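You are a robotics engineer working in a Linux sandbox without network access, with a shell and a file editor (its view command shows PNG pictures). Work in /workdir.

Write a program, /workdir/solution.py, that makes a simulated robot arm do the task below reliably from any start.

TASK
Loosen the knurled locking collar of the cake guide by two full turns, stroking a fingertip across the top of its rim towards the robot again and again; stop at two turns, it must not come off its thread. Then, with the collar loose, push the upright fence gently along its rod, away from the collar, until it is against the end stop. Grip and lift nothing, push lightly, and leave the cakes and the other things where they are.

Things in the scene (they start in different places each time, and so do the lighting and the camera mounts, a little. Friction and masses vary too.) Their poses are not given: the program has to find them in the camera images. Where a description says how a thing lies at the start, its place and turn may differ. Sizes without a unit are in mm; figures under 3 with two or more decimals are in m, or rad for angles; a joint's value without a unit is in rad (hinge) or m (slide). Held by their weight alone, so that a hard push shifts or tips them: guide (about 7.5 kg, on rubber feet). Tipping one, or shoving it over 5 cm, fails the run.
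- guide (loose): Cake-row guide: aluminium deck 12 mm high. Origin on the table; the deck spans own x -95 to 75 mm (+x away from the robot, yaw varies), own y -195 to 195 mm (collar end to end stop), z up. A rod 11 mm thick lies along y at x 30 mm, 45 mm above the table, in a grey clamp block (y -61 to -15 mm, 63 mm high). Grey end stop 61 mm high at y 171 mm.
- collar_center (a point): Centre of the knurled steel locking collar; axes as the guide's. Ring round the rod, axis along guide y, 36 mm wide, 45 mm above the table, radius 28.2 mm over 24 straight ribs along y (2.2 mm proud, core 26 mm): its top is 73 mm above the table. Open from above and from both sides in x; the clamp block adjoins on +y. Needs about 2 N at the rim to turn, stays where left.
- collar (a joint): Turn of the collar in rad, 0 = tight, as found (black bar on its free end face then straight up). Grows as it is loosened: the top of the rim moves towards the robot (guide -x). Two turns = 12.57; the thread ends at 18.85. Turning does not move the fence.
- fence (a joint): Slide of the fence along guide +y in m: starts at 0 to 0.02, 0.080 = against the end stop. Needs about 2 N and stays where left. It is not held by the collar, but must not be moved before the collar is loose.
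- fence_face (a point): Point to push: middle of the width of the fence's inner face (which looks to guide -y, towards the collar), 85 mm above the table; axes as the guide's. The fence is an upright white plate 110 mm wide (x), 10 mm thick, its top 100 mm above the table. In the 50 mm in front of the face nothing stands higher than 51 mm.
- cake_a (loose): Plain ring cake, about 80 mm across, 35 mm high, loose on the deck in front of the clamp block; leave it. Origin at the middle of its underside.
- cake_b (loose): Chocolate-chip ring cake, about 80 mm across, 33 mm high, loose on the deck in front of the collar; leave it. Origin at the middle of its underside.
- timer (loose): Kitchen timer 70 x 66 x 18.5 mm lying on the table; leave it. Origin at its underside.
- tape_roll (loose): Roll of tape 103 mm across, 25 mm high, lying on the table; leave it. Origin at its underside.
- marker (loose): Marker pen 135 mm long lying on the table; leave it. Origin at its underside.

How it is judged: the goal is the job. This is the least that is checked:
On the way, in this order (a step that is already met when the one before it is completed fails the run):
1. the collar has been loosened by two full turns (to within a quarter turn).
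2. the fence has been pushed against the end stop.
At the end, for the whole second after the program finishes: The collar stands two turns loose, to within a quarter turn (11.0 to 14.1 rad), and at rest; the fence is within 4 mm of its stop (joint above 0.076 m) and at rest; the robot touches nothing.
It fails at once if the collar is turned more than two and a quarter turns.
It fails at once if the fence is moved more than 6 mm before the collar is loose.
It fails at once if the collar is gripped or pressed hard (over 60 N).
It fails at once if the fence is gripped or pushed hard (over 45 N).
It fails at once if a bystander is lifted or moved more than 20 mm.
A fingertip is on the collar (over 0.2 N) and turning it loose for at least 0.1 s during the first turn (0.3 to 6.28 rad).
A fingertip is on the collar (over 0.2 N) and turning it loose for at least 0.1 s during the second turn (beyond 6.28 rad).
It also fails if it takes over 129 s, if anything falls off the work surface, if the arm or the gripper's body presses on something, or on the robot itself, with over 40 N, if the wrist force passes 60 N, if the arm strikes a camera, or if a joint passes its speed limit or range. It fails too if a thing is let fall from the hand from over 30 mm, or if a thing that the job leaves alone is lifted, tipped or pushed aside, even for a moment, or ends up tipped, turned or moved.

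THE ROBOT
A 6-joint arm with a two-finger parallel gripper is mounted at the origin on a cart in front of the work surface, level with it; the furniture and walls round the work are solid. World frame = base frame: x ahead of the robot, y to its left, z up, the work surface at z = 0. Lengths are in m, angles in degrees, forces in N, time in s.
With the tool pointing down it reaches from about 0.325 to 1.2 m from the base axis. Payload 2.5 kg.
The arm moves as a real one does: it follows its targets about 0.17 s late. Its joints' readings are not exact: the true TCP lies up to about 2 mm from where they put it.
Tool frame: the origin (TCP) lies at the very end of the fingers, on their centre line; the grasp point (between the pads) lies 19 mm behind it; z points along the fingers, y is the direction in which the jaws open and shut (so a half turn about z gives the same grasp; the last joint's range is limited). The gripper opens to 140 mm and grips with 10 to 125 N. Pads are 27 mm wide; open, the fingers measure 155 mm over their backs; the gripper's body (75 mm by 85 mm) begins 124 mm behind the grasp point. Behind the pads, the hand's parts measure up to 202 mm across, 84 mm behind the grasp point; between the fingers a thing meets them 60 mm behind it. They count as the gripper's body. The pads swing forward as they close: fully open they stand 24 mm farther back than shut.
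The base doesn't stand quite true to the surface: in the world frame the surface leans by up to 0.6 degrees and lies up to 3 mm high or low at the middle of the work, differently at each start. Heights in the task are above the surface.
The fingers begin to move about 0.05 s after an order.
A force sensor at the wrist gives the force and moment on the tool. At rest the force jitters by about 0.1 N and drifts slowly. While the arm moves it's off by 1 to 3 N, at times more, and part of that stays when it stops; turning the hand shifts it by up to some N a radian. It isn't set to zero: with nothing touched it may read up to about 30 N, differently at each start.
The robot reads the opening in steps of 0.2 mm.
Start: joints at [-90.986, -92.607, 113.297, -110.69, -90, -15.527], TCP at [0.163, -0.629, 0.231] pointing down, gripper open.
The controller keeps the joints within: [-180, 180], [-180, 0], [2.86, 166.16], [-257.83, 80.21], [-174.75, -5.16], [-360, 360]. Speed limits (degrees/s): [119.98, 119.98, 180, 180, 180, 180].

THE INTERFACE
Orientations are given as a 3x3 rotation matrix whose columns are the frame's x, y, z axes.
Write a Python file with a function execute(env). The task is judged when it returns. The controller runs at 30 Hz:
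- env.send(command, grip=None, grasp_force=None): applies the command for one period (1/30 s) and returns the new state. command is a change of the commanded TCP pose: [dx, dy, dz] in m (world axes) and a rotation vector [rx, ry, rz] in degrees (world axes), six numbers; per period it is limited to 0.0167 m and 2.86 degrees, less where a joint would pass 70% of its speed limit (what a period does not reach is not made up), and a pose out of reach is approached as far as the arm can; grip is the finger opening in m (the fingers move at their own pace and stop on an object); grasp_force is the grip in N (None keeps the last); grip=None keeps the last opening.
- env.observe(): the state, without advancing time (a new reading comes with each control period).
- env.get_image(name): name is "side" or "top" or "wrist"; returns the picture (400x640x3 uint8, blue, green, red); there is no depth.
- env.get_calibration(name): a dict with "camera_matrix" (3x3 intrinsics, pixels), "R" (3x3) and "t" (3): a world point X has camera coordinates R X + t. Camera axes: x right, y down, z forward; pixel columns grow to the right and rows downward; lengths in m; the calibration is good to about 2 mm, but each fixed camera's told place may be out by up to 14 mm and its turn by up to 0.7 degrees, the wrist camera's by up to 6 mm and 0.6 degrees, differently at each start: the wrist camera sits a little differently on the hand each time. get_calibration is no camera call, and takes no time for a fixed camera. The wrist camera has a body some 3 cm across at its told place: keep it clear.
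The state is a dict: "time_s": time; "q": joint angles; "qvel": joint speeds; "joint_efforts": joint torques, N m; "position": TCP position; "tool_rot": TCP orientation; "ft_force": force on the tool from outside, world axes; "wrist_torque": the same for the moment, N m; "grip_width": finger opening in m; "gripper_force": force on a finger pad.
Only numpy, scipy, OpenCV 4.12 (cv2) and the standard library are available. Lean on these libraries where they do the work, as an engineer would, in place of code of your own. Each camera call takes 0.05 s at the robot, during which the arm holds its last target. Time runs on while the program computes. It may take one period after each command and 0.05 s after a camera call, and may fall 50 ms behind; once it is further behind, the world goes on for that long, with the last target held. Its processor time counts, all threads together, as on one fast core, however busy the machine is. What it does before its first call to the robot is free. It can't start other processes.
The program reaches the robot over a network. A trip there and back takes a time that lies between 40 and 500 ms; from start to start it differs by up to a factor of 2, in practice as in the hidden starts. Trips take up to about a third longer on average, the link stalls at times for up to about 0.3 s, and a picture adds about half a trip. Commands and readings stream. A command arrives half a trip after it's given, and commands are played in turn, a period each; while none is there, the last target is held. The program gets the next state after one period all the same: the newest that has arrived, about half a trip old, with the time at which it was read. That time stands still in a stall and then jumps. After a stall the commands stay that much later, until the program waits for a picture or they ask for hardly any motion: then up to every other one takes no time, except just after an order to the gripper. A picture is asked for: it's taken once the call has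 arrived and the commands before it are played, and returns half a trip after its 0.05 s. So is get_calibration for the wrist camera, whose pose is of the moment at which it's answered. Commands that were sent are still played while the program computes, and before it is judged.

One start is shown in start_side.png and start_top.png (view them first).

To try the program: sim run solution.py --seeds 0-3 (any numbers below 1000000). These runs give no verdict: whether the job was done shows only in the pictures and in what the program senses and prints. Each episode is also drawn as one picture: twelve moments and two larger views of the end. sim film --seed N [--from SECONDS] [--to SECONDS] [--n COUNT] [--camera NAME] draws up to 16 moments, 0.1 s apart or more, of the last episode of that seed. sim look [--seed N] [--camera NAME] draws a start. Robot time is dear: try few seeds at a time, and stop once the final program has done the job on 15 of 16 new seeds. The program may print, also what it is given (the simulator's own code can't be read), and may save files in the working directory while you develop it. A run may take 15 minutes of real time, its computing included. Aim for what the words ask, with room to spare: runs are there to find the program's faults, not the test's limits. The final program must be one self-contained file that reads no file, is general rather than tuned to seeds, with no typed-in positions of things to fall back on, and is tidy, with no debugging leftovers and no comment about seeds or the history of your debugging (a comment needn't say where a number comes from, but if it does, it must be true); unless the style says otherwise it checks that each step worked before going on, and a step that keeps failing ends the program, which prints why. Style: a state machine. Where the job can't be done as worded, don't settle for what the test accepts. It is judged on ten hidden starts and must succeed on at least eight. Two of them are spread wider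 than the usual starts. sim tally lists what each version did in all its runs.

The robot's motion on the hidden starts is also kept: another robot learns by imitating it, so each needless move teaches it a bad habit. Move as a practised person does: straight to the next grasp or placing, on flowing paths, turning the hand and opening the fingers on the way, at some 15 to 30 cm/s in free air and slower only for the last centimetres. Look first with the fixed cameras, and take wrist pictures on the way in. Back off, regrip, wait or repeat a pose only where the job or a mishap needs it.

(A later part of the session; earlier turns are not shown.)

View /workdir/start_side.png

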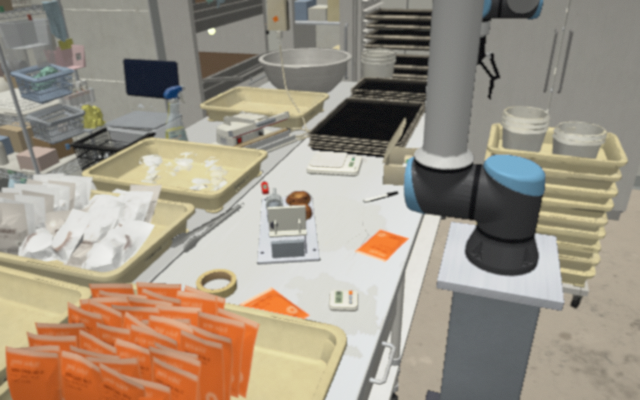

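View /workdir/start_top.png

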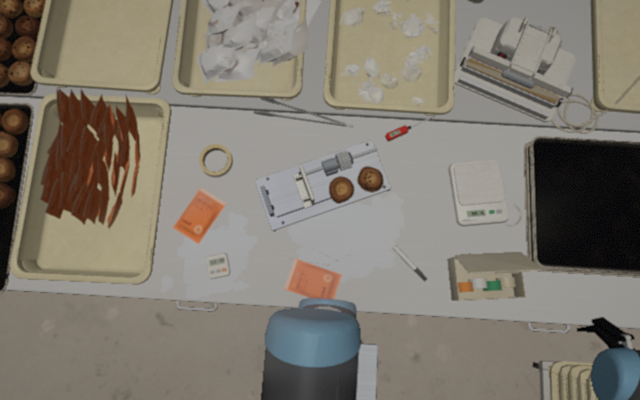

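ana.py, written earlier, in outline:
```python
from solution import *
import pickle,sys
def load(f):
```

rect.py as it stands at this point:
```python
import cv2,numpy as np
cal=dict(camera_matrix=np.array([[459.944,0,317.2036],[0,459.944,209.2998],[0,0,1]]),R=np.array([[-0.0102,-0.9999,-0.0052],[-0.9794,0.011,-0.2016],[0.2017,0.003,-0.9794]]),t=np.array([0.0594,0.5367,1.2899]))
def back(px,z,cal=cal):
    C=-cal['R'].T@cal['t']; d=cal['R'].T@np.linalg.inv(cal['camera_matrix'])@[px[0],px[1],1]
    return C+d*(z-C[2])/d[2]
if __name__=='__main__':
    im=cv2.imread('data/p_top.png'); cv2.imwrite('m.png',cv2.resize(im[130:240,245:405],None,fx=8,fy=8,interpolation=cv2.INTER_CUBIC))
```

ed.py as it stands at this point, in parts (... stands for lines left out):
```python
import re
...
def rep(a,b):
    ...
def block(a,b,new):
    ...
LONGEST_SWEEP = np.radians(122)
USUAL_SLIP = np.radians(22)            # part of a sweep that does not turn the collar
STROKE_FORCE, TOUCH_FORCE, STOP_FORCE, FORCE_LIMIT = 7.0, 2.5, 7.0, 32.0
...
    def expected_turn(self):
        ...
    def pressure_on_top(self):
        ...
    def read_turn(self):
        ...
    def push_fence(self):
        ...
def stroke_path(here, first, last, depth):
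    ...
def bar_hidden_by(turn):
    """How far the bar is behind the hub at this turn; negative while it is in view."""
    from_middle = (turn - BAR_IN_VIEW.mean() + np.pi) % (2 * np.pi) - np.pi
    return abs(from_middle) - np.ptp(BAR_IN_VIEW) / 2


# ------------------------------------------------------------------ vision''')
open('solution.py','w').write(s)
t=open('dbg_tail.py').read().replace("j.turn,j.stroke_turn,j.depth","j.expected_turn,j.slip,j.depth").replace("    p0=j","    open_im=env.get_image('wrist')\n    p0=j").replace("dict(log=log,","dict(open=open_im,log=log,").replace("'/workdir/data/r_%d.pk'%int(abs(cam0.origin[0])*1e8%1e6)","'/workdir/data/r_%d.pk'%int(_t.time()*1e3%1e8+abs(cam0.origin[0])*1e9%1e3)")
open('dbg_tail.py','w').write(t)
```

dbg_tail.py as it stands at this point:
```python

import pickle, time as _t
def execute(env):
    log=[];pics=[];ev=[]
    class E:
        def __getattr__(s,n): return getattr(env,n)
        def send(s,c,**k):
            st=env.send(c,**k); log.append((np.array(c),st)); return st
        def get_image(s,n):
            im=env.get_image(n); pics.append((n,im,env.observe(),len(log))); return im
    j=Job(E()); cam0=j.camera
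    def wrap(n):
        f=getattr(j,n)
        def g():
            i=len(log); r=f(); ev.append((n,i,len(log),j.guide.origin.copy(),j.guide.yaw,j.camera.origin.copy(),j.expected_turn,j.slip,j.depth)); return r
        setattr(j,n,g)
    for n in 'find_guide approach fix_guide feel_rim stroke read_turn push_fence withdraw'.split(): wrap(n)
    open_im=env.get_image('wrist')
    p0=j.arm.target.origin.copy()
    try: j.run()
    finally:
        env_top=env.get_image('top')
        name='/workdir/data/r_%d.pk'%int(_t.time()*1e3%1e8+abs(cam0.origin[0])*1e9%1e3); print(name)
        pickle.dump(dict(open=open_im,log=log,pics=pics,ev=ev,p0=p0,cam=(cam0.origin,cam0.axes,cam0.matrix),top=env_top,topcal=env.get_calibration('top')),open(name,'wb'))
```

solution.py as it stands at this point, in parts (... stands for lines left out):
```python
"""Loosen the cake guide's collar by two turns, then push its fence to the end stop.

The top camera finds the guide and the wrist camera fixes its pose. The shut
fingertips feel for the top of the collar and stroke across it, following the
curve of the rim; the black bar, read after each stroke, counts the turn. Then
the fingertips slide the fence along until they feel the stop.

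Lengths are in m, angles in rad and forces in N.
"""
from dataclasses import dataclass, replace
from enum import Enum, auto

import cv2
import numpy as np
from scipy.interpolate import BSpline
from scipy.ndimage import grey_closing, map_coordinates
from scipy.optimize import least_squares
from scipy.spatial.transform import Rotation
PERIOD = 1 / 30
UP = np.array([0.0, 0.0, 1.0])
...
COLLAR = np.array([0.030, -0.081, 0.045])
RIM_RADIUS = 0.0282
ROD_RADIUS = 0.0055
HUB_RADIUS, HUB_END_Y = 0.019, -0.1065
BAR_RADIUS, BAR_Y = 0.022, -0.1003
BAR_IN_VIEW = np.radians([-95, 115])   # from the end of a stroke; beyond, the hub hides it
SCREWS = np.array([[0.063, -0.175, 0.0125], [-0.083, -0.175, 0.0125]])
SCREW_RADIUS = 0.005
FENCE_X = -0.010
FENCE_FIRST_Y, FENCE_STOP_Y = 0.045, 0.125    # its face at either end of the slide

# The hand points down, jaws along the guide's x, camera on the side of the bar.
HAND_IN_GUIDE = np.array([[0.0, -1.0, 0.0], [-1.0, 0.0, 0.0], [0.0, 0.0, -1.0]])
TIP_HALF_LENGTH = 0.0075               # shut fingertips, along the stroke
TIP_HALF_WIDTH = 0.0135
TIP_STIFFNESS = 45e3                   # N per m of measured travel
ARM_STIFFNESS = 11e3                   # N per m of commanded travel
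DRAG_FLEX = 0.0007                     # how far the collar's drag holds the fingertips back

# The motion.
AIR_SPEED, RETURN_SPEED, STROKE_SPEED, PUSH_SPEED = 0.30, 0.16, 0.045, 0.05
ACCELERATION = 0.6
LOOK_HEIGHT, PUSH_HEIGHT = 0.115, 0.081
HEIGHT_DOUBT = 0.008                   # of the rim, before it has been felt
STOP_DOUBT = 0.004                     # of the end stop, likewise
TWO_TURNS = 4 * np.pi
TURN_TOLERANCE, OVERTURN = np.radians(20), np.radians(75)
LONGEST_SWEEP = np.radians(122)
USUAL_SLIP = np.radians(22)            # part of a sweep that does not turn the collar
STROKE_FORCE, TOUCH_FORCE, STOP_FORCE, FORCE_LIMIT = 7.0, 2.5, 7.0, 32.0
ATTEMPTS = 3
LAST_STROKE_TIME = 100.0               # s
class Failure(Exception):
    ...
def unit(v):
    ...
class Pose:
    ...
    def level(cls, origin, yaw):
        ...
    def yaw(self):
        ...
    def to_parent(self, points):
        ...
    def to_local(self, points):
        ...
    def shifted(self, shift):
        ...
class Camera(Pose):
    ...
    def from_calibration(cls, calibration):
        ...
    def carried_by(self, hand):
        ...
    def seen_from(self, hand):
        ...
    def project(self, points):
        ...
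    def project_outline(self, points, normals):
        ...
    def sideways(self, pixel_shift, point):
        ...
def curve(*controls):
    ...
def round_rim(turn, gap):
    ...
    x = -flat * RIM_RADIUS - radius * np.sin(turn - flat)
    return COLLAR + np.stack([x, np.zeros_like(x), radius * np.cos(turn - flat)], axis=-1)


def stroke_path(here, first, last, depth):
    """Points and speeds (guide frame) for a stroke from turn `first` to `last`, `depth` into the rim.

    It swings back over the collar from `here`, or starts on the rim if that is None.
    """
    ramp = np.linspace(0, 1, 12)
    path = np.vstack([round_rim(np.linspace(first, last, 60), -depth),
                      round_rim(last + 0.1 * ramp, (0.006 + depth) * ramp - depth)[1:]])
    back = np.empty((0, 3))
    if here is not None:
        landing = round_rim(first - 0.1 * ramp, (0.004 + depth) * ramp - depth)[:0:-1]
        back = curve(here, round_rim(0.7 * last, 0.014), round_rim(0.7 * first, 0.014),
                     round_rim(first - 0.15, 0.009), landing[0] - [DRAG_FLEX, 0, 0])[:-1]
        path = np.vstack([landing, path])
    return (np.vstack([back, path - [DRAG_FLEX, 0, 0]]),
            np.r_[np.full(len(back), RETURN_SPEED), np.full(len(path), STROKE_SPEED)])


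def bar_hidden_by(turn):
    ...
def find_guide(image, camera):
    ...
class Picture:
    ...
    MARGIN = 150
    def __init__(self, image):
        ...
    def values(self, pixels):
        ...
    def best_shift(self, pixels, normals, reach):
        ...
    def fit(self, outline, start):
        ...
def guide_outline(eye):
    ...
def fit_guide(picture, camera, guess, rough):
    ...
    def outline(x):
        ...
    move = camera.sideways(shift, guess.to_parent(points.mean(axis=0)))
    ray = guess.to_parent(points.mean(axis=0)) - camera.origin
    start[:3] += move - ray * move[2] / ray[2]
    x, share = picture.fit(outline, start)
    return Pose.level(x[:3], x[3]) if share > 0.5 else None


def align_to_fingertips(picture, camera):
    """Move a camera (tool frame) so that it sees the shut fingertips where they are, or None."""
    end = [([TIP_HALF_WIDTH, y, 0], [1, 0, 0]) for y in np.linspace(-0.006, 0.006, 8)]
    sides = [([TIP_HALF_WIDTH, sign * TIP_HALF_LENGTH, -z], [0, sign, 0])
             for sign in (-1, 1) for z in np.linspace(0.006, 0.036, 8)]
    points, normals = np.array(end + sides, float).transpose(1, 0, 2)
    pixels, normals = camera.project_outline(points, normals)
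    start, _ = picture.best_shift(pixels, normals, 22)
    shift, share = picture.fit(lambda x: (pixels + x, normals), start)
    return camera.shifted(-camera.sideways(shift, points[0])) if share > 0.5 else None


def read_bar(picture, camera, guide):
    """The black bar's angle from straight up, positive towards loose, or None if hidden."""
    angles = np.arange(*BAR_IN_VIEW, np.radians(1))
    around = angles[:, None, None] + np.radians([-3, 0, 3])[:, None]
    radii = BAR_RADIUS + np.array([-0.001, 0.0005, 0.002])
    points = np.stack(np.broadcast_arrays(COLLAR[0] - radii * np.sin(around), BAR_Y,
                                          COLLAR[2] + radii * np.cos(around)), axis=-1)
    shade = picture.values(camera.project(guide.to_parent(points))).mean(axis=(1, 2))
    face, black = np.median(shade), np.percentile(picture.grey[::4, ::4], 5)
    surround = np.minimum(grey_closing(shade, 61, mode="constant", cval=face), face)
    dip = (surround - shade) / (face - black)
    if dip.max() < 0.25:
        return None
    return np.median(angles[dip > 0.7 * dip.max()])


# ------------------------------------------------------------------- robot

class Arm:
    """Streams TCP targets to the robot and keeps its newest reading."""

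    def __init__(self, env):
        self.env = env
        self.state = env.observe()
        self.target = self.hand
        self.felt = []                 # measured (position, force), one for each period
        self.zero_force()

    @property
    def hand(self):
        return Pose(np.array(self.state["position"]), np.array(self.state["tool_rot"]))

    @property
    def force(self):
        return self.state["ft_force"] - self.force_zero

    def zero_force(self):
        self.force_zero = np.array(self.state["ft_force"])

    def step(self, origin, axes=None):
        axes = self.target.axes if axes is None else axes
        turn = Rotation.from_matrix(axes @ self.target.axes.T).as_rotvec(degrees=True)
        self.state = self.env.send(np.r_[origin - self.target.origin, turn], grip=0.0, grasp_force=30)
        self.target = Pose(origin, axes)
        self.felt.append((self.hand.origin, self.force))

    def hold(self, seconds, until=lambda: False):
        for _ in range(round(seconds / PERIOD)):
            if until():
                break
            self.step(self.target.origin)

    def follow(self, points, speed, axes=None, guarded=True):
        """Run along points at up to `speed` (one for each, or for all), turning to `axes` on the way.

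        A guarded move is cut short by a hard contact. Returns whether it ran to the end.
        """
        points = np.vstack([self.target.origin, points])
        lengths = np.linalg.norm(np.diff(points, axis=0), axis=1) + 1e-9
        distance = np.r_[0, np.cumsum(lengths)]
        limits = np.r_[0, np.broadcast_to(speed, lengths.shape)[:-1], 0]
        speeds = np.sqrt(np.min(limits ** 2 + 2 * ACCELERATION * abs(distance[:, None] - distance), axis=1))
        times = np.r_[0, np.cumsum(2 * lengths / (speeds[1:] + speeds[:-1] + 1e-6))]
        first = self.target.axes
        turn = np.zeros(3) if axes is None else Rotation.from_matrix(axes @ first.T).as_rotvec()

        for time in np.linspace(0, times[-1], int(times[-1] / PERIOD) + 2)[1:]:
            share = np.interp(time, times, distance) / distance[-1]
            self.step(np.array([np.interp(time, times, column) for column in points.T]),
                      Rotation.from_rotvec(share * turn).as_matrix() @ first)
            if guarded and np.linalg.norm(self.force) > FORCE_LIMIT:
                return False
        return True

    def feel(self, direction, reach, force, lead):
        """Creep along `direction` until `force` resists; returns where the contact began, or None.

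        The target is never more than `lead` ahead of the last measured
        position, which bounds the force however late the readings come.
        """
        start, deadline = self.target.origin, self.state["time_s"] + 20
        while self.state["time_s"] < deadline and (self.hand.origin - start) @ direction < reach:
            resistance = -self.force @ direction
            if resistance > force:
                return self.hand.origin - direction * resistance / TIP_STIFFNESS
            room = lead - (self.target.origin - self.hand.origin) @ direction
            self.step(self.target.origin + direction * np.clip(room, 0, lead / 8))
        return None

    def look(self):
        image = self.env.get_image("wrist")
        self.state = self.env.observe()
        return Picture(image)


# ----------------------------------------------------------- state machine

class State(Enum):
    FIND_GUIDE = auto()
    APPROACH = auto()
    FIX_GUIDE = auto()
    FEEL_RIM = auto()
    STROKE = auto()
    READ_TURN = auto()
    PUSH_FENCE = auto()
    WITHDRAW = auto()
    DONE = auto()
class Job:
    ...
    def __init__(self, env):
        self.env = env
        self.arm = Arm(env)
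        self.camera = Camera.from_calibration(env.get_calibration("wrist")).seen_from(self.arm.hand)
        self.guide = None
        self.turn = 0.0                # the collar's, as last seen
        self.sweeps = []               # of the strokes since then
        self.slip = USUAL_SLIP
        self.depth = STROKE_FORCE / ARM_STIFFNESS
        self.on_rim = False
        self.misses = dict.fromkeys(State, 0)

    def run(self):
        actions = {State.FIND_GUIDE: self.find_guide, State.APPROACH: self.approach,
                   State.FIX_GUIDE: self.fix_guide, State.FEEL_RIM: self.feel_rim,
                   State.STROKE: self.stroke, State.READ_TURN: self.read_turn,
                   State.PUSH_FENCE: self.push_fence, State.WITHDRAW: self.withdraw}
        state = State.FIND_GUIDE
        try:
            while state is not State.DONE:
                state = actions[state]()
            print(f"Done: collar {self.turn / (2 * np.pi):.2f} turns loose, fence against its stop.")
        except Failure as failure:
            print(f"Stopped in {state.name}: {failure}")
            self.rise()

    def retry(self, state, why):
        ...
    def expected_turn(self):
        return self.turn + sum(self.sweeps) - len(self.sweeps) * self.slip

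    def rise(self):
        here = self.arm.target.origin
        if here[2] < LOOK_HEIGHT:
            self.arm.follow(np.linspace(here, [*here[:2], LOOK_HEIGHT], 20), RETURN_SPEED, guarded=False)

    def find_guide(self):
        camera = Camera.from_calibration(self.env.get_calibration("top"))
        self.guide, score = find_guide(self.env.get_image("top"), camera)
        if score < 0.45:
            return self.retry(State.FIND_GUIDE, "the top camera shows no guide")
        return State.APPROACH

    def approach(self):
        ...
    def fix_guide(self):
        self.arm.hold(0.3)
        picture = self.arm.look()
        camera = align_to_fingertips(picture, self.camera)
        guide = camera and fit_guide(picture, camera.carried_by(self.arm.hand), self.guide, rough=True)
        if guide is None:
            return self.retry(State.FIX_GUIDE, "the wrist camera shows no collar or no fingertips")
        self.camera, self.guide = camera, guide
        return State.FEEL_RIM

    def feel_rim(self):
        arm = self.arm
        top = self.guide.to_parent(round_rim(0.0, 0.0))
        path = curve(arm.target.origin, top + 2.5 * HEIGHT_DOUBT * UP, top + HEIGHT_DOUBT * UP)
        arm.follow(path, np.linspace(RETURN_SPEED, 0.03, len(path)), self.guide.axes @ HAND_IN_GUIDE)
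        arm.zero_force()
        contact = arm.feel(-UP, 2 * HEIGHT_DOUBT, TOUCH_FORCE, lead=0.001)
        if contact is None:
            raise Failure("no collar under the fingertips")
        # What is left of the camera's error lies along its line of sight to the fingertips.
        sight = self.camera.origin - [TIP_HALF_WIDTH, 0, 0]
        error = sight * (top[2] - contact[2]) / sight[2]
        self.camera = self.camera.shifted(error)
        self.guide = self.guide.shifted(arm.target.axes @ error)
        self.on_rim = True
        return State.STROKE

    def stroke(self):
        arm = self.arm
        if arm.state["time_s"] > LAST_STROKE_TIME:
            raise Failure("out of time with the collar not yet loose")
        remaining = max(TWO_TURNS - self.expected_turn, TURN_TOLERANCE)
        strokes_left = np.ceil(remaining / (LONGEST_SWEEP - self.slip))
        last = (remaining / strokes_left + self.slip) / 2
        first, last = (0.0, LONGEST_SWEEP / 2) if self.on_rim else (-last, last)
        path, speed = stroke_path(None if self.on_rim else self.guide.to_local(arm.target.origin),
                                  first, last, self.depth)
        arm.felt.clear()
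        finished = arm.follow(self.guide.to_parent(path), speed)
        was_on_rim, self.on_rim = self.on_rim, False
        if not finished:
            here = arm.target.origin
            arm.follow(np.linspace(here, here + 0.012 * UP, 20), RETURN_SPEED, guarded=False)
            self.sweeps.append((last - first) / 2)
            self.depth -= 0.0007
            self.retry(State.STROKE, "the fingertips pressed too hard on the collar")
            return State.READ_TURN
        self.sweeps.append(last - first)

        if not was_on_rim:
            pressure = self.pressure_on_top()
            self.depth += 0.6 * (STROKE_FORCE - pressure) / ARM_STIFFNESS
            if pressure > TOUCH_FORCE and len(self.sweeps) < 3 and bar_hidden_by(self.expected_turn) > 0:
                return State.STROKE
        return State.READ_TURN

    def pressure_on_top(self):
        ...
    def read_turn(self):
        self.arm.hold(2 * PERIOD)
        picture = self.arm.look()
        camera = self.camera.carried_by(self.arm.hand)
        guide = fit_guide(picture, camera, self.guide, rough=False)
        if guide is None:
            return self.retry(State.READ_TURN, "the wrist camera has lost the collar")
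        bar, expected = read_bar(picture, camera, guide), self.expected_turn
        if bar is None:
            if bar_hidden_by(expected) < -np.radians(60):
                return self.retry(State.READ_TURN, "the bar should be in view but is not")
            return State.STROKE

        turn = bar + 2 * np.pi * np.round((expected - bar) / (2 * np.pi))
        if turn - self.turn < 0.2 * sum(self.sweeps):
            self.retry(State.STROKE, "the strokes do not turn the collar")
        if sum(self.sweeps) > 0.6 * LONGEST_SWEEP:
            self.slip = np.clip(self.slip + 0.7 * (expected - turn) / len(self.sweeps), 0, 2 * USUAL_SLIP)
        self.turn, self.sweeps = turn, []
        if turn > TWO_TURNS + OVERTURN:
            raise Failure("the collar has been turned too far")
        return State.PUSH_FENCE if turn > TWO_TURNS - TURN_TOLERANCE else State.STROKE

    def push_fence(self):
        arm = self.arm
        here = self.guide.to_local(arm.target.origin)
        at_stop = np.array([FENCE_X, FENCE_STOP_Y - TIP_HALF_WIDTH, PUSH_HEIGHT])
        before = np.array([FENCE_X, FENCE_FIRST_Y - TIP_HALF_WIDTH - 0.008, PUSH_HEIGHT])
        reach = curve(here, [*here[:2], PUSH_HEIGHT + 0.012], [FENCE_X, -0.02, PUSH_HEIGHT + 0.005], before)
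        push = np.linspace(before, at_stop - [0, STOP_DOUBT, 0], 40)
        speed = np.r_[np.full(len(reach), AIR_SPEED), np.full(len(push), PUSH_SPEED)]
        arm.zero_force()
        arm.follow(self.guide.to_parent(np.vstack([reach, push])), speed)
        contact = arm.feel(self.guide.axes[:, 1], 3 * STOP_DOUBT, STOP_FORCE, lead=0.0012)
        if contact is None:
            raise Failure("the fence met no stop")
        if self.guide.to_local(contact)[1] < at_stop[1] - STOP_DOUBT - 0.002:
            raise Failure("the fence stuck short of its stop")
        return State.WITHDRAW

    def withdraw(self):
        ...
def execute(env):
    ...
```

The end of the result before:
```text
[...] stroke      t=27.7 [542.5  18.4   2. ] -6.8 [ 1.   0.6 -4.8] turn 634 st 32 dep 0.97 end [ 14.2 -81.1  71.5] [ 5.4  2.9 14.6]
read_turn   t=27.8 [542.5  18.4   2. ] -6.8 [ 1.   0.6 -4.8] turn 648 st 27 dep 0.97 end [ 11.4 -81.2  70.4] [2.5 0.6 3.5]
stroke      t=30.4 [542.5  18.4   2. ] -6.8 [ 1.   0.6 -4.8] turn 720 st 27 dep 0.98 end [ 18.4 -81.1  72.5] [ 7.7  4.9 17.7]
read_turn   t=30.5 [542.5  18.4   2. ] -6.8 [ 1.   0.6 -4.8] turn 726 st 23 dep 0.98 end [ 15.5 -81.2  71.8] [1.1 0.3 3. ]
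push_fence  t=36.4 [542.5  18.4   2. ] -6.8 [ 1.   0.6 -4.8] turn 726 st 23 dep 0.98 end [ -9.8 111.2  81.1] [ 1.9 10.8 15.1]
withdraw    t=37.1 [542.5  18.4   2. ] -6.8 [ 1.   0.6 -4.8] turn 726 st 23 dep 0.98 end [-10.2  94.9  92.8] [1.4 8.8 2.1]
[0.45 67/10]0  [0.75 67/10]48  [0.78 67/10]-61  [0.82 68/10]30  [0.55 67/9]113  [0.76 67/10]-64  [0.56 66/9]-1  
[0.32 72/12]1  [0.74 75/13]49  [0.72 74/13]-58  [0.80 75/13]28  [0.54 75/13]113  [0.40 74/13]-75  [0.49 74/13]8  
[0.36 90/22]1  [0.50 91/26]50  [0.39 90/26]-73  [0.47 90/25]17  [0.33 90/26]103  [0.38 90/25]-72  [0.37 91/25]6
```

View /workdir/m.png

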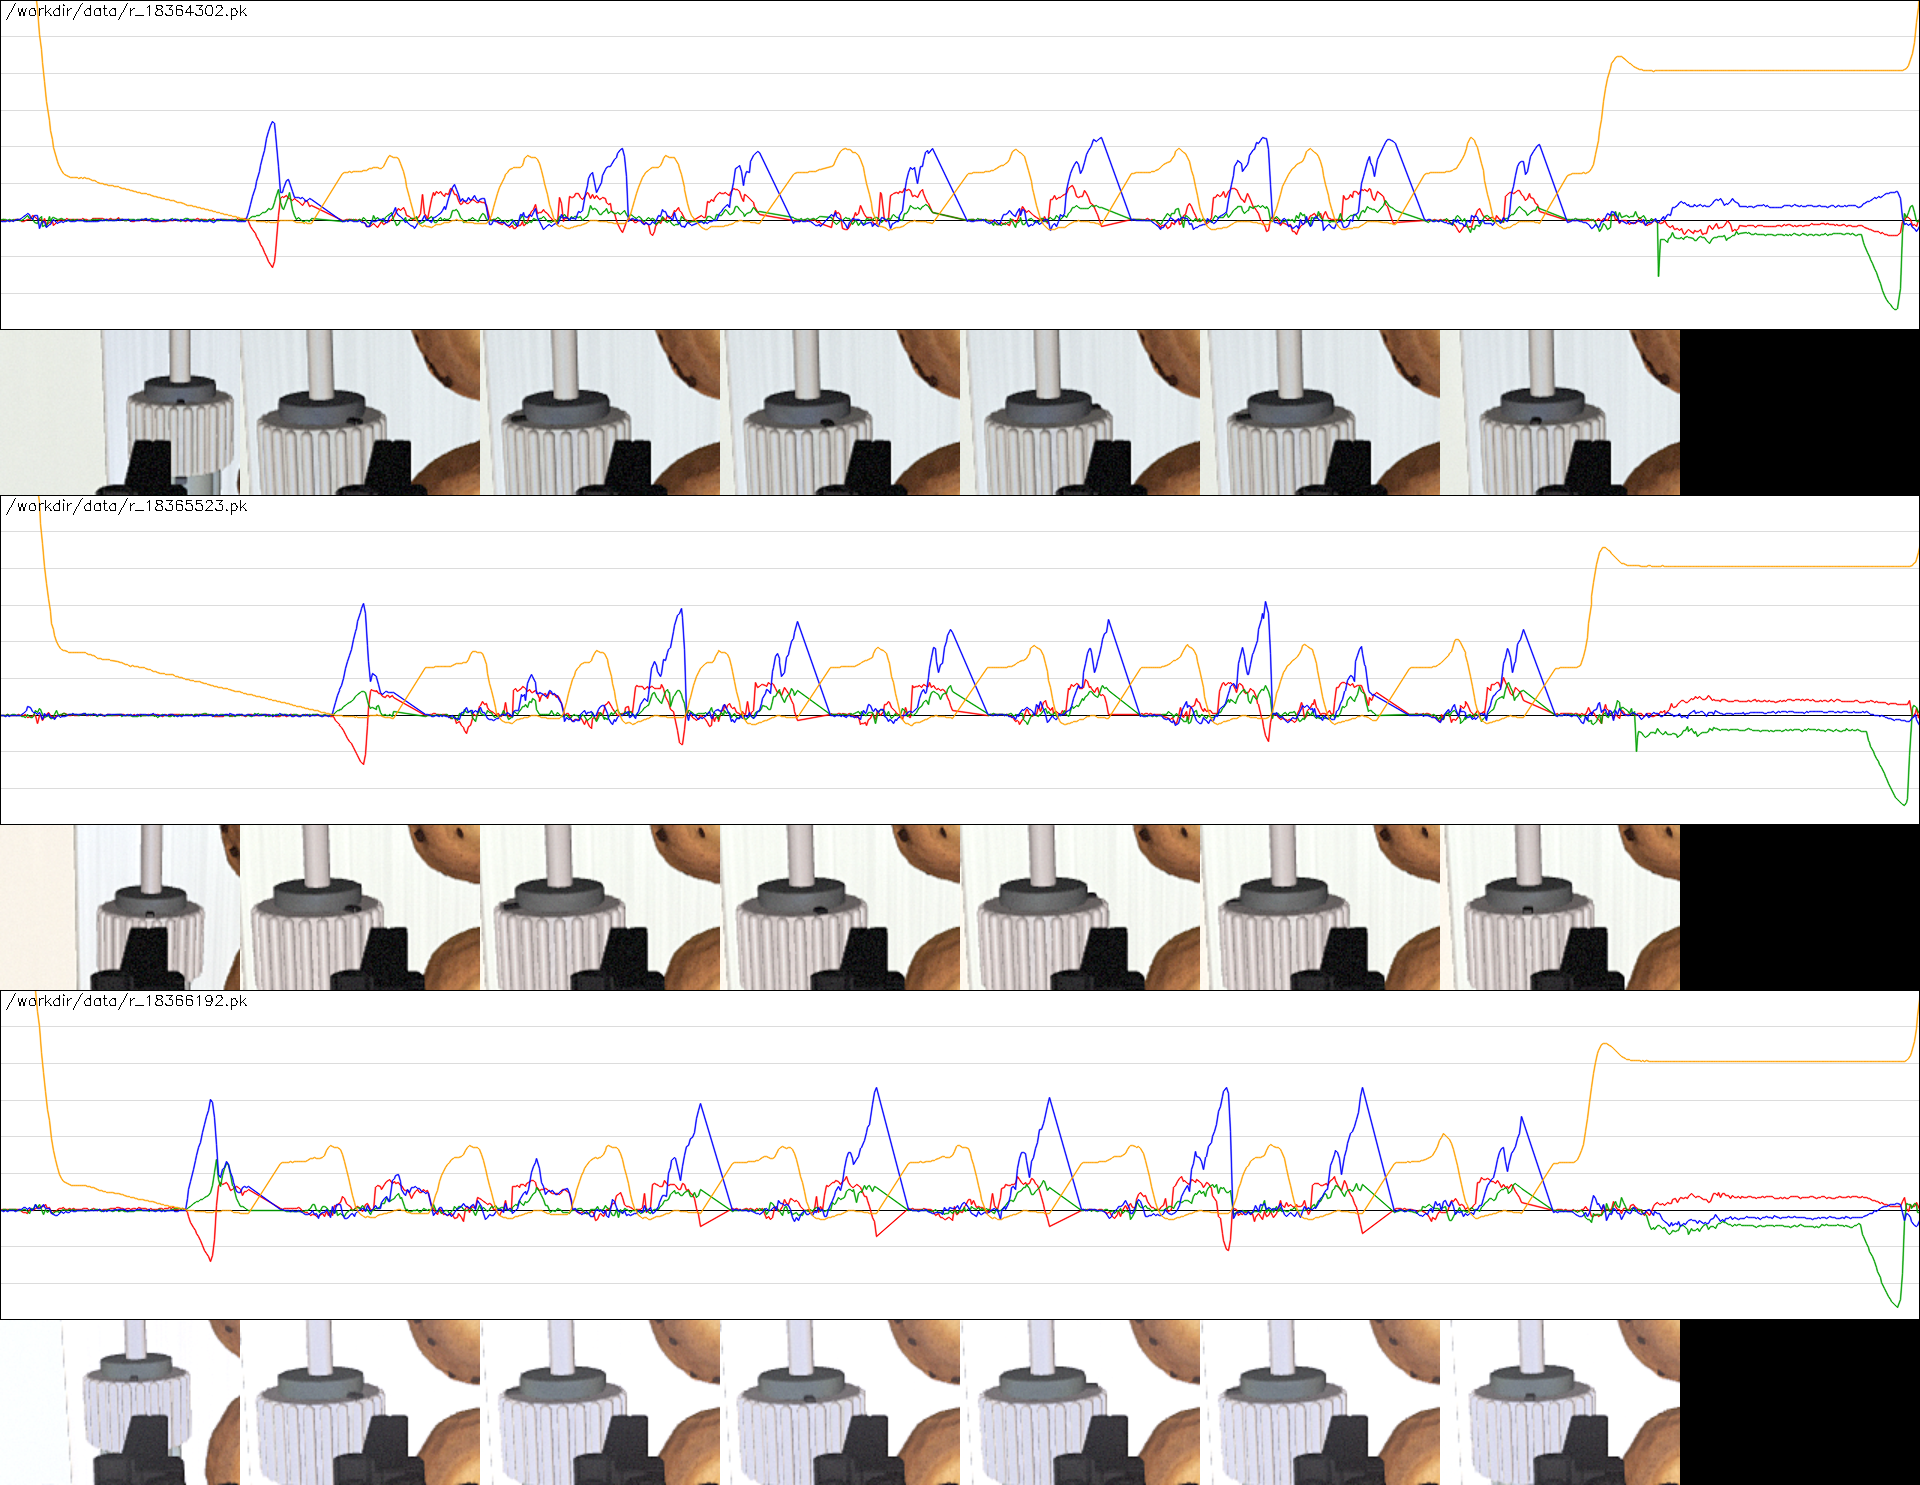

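```bash
cd /workdir; cat > t.py <<'E'
from ana import *
out=[]
for f in sys.argv[1:]:
  d=load(f);e=[e for e in d['ev'] if e[0]=='feel_rim'][0];cam=Camera(e[5],*d['cam'][1:])
  im=d['open'];row=[]
  for sg,x0 in((1,110),(-1,410)):
    z=cv2.resize(im[215:335,x0:x0+110],None,fx=5,fy=5,interpolation=cv2.INTER_CUBIC)
    pts=[[x,sg*.07,-.024] for x in np.linspace(-.0135,.0135,7)]+[[.0135,sg*.0775,-.024]]+[[-.0135,sg*.07,-.024-k] for k in(.01,.02)]
    for p in cam.project(np.array(pts)): cv2.circle(z,tuple(np.round((p-[x0,215]+.5)*5-.5).astype(int)),2,(0,0,255),-1)
    row.append(z)
  out.append(np.vstack(row))
cv2.imwrite('m.png',np.hstack(out))
E
python3 t.py $(grep -o '/workdir/data/r_.*pk' out.txt)
```

View /workdir/m.png

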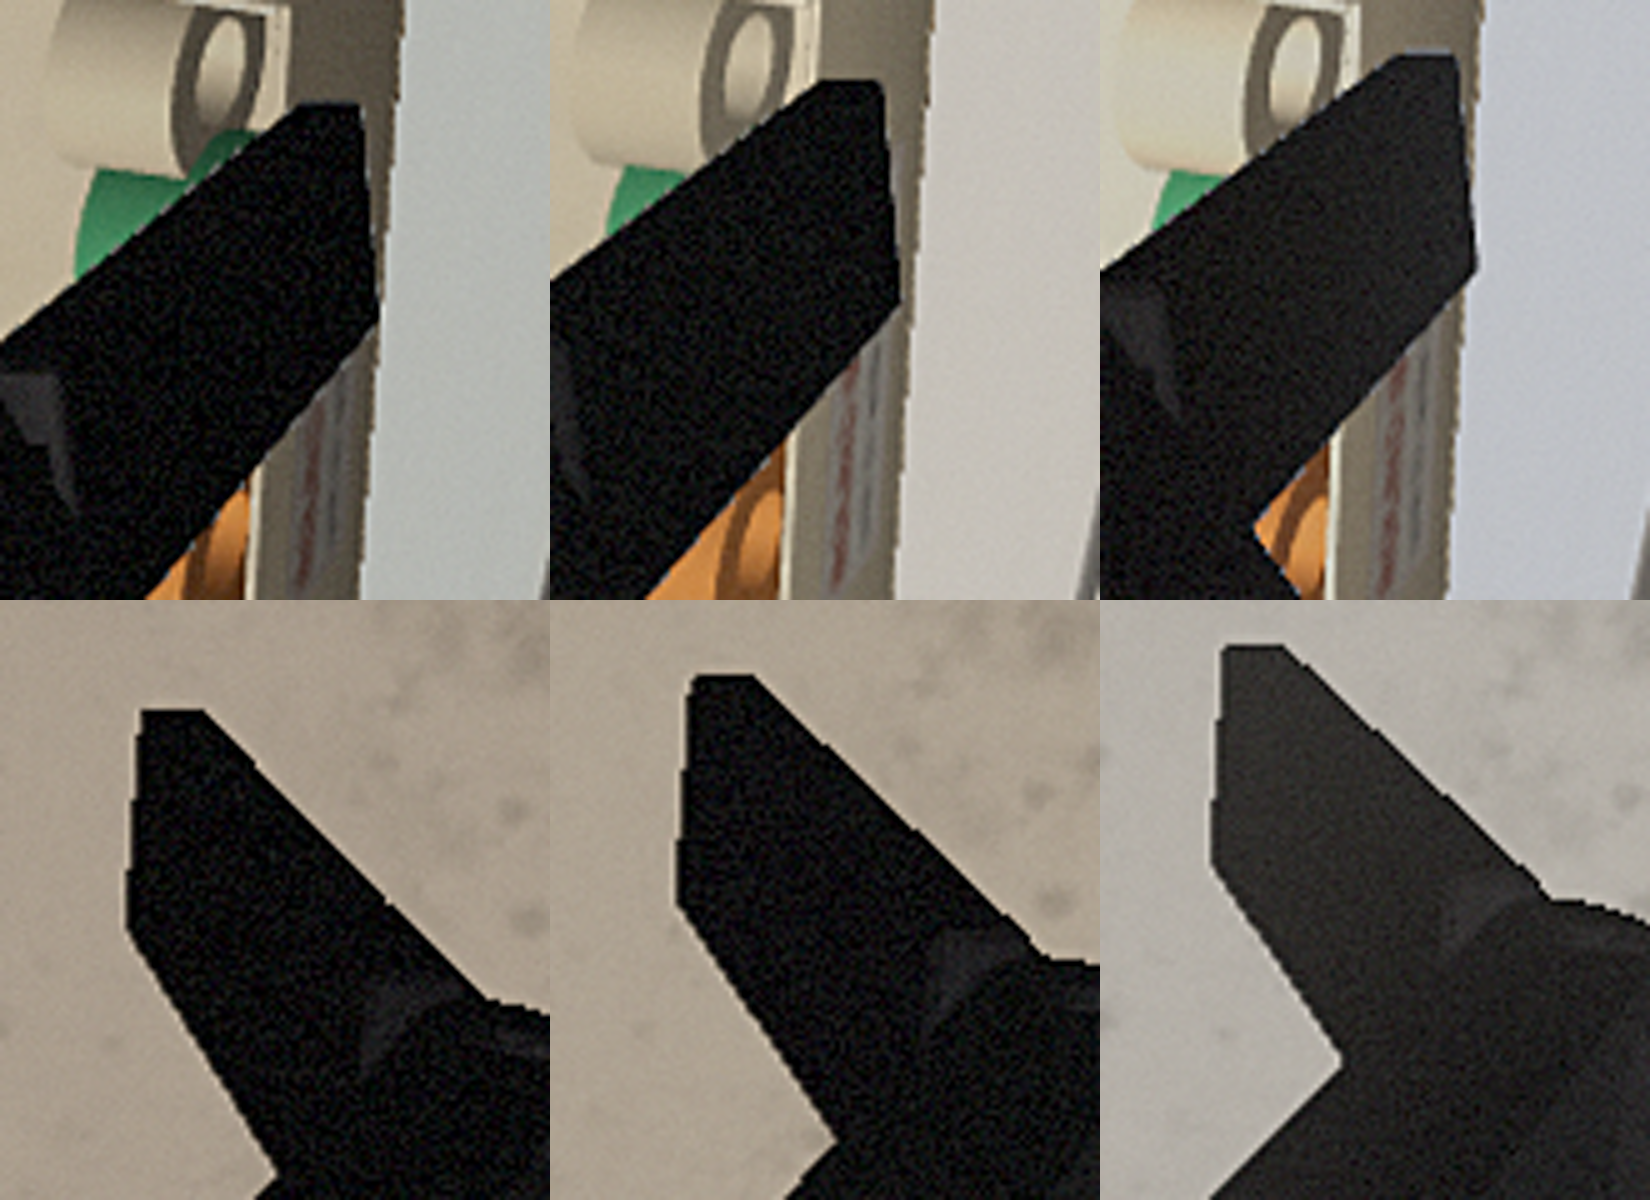

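```bash
cd /workdir; cat > t.py <<'E'
from ana import *
np.set_printoptions(precision=2)
def locate(picture,camera,opening=.14):
    w,t=TIP_HALF_WIDTH,TIP_HALF_LENGTH
    edges=[]
    for s in(-1,1):
        y=s*opening/2
        edges+=[([x,y,0],[0,-s,0]) for x in np.linspace(-.01,.01,10)]
        edges+=[([w,y+s*k,0],[1,0,0]) for k in np.linspace(.002,.0055,4)]
        edges+=[([-w,y,-z],[-1,-s,0]) for z in np.linspace(.006,.04,6)]
        edges+=[([w,y+s*t,-z],[1,s,0]) for z in np.linspace(.006,.03,6)]
    points,normals=np.array(edges,float).transpose(1,0,2);points=points-[0,0,.024]
    def outline(x): return camera.shifted(x).project_outline(points,normals)
    shift,_=picture.best_shift(*outline(np.zeros(3)),22)
    return picture.fit(outline,-camera.sideways(shift,points.mean(0)))
for f in sys.argv[1:]:
  d=load(f);e=[e for e in d['ev'] if e[0]=='feel_rim'][0];cam=Camera(*d['cam'])
  x,sh=locate(Picture(d['open']),cam);print(x*1e3,sh,(e[5]-cam.origin)*1e3)
E
python3 t.py $(grep -o '/workdir/data/r_.*pk' out.txt)
```

```text
[ 6.12 -0.53 -0.51] 0.7307692307692307 [ 6.3  -0.81 -1.  ]
[1.71 0.94 3.17] 0.6538461538461539 [2.43 0.71 1.11]
[ 0.46  0.7  -4.36] 0.5961538461538461 [ 0.97  0.58 -4.83]
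```

```bash
cd /workdir; sed -i '/edges+=\[(\[-w/d;/edges+=\[(\[w,y+s\*t/d' t.py; cat >> t.py <<'E'
  g=Pose.level(e[3],e[4]);c=Camera(e[5],*d['cam'][1:])
  for n,im,s,i in d['pics'][1:4]:
    P=Picture(im);cc=c.carried_by(Pose(s['position'],s['tool_rot']));g2=fit_guide(P,cc,g,False);pts,nr=guide_outline(g2.to_local(cc.origin))
    print('   ',(g.to_local(g2.to_parent(COLLAR))-COLLAR)*1e3,P.fit(lambda x:cc.project_outline(Pose.level(x[:3],x[3]).to_parent(pts),nr@g2.axes.T),np.r_[g2.origin,g2.yaw])[1])
E
python3 t.py $(grep -o '/workdir/data/r_.*pk' out.txt)
```

```text
[ 6.16 -0.47 -0.28] 0.9285714285714286 [ 6.3  -0.81 -1.  ]
    [ 0.    0.01 -0.09] 1.0
    [-2.77 -0.4   0.22] 0.953125
    [-3.62 -0.42  0.58] 0.953125
[2.44 0.01 0.31] 0.8214285714285714 [2.43 0.71 1.11]
    [ 0.01 -0.01 -0.  ] 1.0
    [-3.   -0.49  0.36] 0.890625
    [-3.1  -0.48  0.71] 0.890625
[ 0.09  0.9  -3.4 ] 0.8571428571428571 [ 0.97  0.58 -4.83]
    [-0.04 -0.01  0.19] 1.0
    [-3.49 -0.99  1.35] 0.953125
    [-3.53 -1.03  1.53] 0.953125
```

```bash
cd /workdir; cat > ed.py <<'E'
s=open('solution.py').read()
def rep(a,b):
    global s
    assert s.count(a)==1,a
    s=s.replace(a,b)
def block(a,b,new):
    global s
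    i=s.index(a);j=s.index(b,i);s=s[:i]+new+s[j:]
rep("curve of the rim; the black bar, read after each stroke, counts the turn. Then\nthe fingertips slide","curve of the rim; the black bar counts the turn whenever it comes into view.\nThen the fingertips slide")
rep("TIP_STIFFNESS = 45e3 ","OPEN_TIP_SETBACK = 0.024\nTIP_STIFFNESS = 45e3 ")
block("HEIGHT_DOUBT =","ATTEMPTS","""RIM_DOUBT, STOP_DOUBT = 0.004, 0.002   # the last stretch to each is felt out slowly
TWO_TURNS = 4 * np.pi
TURN_TOLERANCE, OVERTURN = np.radians(20), np.radians(75)
LONGEST_SWEEP = np.radians(118)
USUAL_SLIP = np.radians(28)            # part of a sweep that does not turn the collar
FIRST_DEPTH = 0.0009                   # of a stroke's target below the rim
STROKE_FORCE, TOUCH_FORCE, STOP_FORCE, FORCE_LIMIT = 7.0, 4.5, 7.0, 32.0
""")
block('''    It swings back over''','''    back = np.empty''','''    It swings back over the collar from `here`, or starts on the rim if that is
    None. Past the top it eases off, as the fingertips ride on the ribs there.
    """
    turns, ramp = np.linspace(first, last, 60), np.linspace(0, 1, 12)
    gaps = -depth + np.interp(turns, np.radians([10, 40]), [0, 0.0004])
    path = np.vstack([round_rim(turns, gaps), round_rim(last + 0.1 * ramp, np.linspace(gaps[-1], 0.006, 12))[1:]])
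''')
rep("round_rim(first - 0.1 * ramp, (0.004 + depth) * ramp - depth)[:0:-1]","round_rim(first - 0.1 * (1 - ramp), np.linspace(0.004, -depth, 12))[:-1]")
rep('''def align_to_fingertips(picture, camera):
    """Move a camera (tool frame) so that it sees the shut fingertips where they are, or None."""''','''def align_to_open_fingers(picture, camera, opening):
    """The camera (tool frame) placed so that it sees the open fingertips where they are, or None."""
    edges = []
    for sign in (-1, 1):
        edges += [([x, sign * opening / 2, -OPEN_TIP_SETBACK], [0, -sign, 0])
                  for x in np.linspace(-0.01, 0.01, 10)]
        edges += [([TIP_HALF_WIDTH, sign * (opening / 2 + y), -OPEN_TIP_SETBACK], [1, 0, 0])
                  for y in np.linspace(0.002, 0.0055, 4)]
    points, normals = np.array(edges, float).transpose(1, 0, 2)
    start, _ = picture.best_shift(*camera.project_outline(points, normals), 22)
    move, share = picture.fit(lambda x: camera.shifted(x).project_outline(points, normals),
                              -camera.sideways(start, points.mean(axis=0)))
    return camera.shifted(move) if share > 0.7 and np.linalg.norm(move) < 0.012 else None


def align_to_shut_fingers(picture, camera):
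    """The camera (tool frame) moved across its view to match the shut fingertips, or None."""''')
rep("align_to_fingertips(picture, self.camera)","align_to_shut_fingers(picture, self.camera)")
rep("dip.max() < 0.25","dip.max() < 0.18")
block("            resistance = -self","        return None\n\n    def look",'''            resistance = -self.force @ direction
            ahead = (self.target.origin - self.hand.origin) @ direction
            # Readings left over from a fast move are rougher.
            if resistance > (force if ahead < 1.5 * lead else 2 * force):
                return self.hand.origin - direction * resistance / TIP_STIFFNESS
            self.step(self.target.origin + direction * np.clip(lead - ahead, lead / 150, lead / 8))
''')
rep("The target is never more than `lead` ahead of the last measured\n        position,","The target keeps only about `lead` ahead of the last measured\n        position,")
rep("    FIND_GUIDE = auto()\n","    CHECK_CAMERA = auto()\n    FIND_GUIDE = auto()\n")
block("        actions = {","        try:",'''        actions = {State.CHECK_CAMERA: self.check_camera, State.FIND_GUIDE: self.find_guide,
                   State.APPROACH: self.approach, State.FIX_GUIDE: self.fix_guide,
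                   State.FEEL_RIM: self.feel_rim, State.STROKE: self.stroke, State.READ_TURN: self.read_turn,
                   State.PUSH_FENCE: self.push_fence, State.WITHDRAW: self.withdraw}
        state = State.CHECK_CAMERA
''')
rep("        self.depth = STROKE_FORCE / ARM_STIFFNESS\n","        self.depth = FIRST_DEPTH\n")
rep("        self.guide = None\n","        self.guide = None\n        self.rim_doubt = RIM_DOUBT\n")
rep("    def find_guide(self):",'''    def check_camera(self):
        camera = align_to_open_fingers(self.arm.look(), self.camera, self.arm.state["grip_width"])
        if camera is None:
            print("The open fingers are not clear in the wrist picture: feeling for the rim from higher up.")
            self.rim_doubt = 2.5 * RIM_DOUBT
        else:
            self.camera = camera
        return State.FIND_GUIDE

    def find_guide(self):''')
block("        path = curve(arm.target.origin, top","        if contact is None",'''        path = curve(arm.target.origin, top + 0.02 * UP, top + self.rim_doubt * UP)
        arm.zero_force()
        arm.follow(path, np.linspace(RETURN_SPEED, 0.03, len(path)), self.guide.axes @ HAND_IN_GUIDE)
        contact = arm.feel(-UP, self.rim_doubt + 0.008, TOUCH_FORCE, lead=0.001)
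''')
rep("        self.on_rim = True\n","        self.on_rim = True\n")
block("        last = (remaining","        path, speed",'''        half = (remaining / strokes_left + self.slip) / 2
        first, last = (0.0, LONGEST_SWEEP / 2) if self.on_rim else (-half, half)
''')
rep("            if pressure > TOUCH_FORCE and len(self.sweeps) < 3 and bar_hidden_by(self.expected_turn) > 0:\n                return State.STROKE\n",
"            nothing_to_see = bar_hidden_by(self.expected_turn) > -np.radians(30)\n            if nothing_to_see and pressure > STROKE_FORCE / 3 and len(self.sweeps) < 3 and strokes_left > 1:\n                return State.STROKE\n")
block("        if bar is None:","        turn = bar +",'''        if bar is None:
            overdue = -bar_hidden_by(expected)
            if overdue > 0 and np.sin(expected - BAR_IN_VIEW.mean()) < 0:
                self.turn, self.sweeps = expected - overdue, []     # it is still behind the hub
            if overdue > np.radians(60):
                self.retry(State.READ_TURN, "the bar should be in view but is not")
                return State.STROKE if not self.sweeps else State.READ_TURN
            return State.STROKE

''')
rep("3 * STOP_DOUBT, STOP_FORCE","STOP_DOUBT + 0.008, STOP_FORCE")
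rep("at_stop[1] - STOP_DOUBT - 0.002","at_stop[1] - 0.004")
rep("# the collar's, as last seen","# the collar's, at the last look")
open('solution.py','w').write(s)
t=open('dbg_tail.py').read().replace("    open_im=env.get_image('wrist')\n","").replace("open=open_im,log=log,pics=pics","open=pics[0][1],log=log,pics=pics[1:]")
open('dbg_tail.py','w').write(t)
E
python3 ed.py; sed -n '/def read_turn/,/def push_fence/p' solution.py
for s in $(seq 24 71); do f=$(sim look --seed $s --camera top | awk '{print $2}'); cp $f data/top_$s.png; done
cat > t.py <<'E'
from solution import *
from rect import cal
c=Camera.from_calibration(cal);out=[]
for s in range(24,72):
    im=cv2.imread(f'data/top_{s}.png');g,sc=find_guide(im,c);print(s,round(sc,2),g.origin[:2].round(2),np.degrees(g.yaw).round(),end=' | ')
    for p in c.project(g.to_parent([[.063,.157,.012],[.063,-.175,.012],[-.083,-.175,.012],[-.083,.157,.012]])): cv2.circle(im,tuple(int(round(a)) for a in p),5,(0,0,255),1)
    out.append(im[100:290,200:450])
cv2.imwrite('m.png',np.vstack([np.hstack(out[i*8:i*8+8]) for i in range(6)]))
E
python3 t.py
```

View /workdir/m.png

```text
    def read_turn(self):
        self.arm.hold(2 * PERIOD)
        picture = self.arm.look()
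        camera = self.camera.carried_by(self.arm.hand)
        guide = fit_guide(picture, camera, self.guide, rough=False)
        if guide is None:
            return self.retry(State.READ_TURN, "the wrist camera has lost the collar")
        bar, expected = read_bar(picture, camera, guide), self.expected_turn
        if bar is None:
            overdue = -bar_hidden_by(expected)
            if overdue > 0 and np.sin(expected - BAR_IN_VIEW.mean()) < 0:
                self.turn, self.sweeps = expected - overdue, []     # it is still behind the hub
            if overdue > np.radians(60):
                self.retry(State.READ_TURN, "the bar should be in view but is not")
                return State.STROKE if not self.sweeps else State.READ_TURN
            return State.STROKE

        turn = bar + 2 * np.pi * np.round((expected - bar) / (2 * np.pi))
        if turn - self.turn < 0.2 * sum(self.sweeps):
            self.retry(State.STROKE, "the strokes do not turn the collar")
        if sum(self.sweeps) > 0.6 * LONGEST_SWEEP:
            self.slip = np.clip(self.slip + 0.7 * (expected - turn) / len(self.sweeps), 0, 2 * USUAL_SLIP)
        self.turn, self.sweeps = turn, []
        if turn > TWO_TURNS + OVERTURN:
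            raise Failure("the collar has been turned too far")
        return State.PUSH_FENCE if turn > TWO_TURNS - TURN_TOLERANCE else State.STROKE

    def push_fence(self):
24 0.71 [ 0.68 -0.06] -4.0 | 25 0.69 [ 0.58 -0.1 ] 0.0 | 26 0.65 [ 0.54 -0.01] -4.0 | 27 0.68 [ 0.56 -0.08] -24.0 | 28 0.65 [0.69 0.03] -4.0 | 29 0.67 [ 0.51 -0.01] -12.0 | 30 0.69 [ 0.56 -0.07] -16.0 | 31 0.79 [0.61 0.02] 20.0 | 32 0.7 [0.55 0.01] -4.0 | 33 0.72 [0.65 0.08] -20.0 | 34 0.76 [0.62 0.07] -4.0 | 35 0.63 [0.54 0.1 ] 0.0 | 36 0.6 [ 0.49 -0.12] -36.0 | 37 0.71 [ 0.54 -0.01] 4.0 | 38 0.65 [ 0.52 -0.11] -24.0 | 39 0.79 [0.59 0.04] -8.0 | 40 0.75 [ 0.59 -0.04] -12.0 | 41 0.66 [0.63 0.06] -8.0 | 42 0.68 [ 0.55 -0.01] -4.0 | 43 0.81 [0.63 0.05] -24.0 | 44 0.75 [ 0.64 -0.07] -4.0 | 45 0.71 [0.64 0.08] 16.0 | 46 0.79 [ 0.65 -0.06] 0.0 | 47 0.73 [ 0.56 -0.  ] -20.0 | 48 0.81 [ 0.58 -0.01] 20.0 | 49 0.74 [0.63 0.03] -24.0 | 50 0.8 [0.63 0.11] 28.0 | 51 0.8 [0.61 0.05] -16.0 | 52 0.76 [0.57 0.03] -24.0 | 53 0.78 [0.58 0.07] 16.0 | 54 0.71 [ 0.62 -0.05] -24.0 | 55 0.69 [0.68 0.06] -8.0 | 56 0.69 [0.68 0.08] 16.0 | 57 0.77 [ 0.54 -0.12] -28.0 | 58 0.67 [0.57 0.05] -32.0 | 59 0.63 [0.52 0.02] -16.0 | 60 0.65 [ 0.53 -0.12] -8.0 | 61 0.73 [0.69 0.06] 8.0 | 62 0.72 [0.66 0.04] -20.0 | 63 0.71 [0.63 0.09] 8.0 | 64 0.77 [ 0.61 -0.  ] 8.0 | 65 0.69 [ 0.66 -0.05] 4.0 | 66 0.69 [ 0.55 -0.1 ] -20.0 | 67 0.63 [ 0.5  -0.03] -16.0 | 68 0.77 [0.57 0.1 ] 8.0 | 69 0.75 [0.61 0.04] 20.0 | 70 0.72 [ 0.57 -0.03] 8.0 | 71 0.62 [0.6  0.05] 4.0 |
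```

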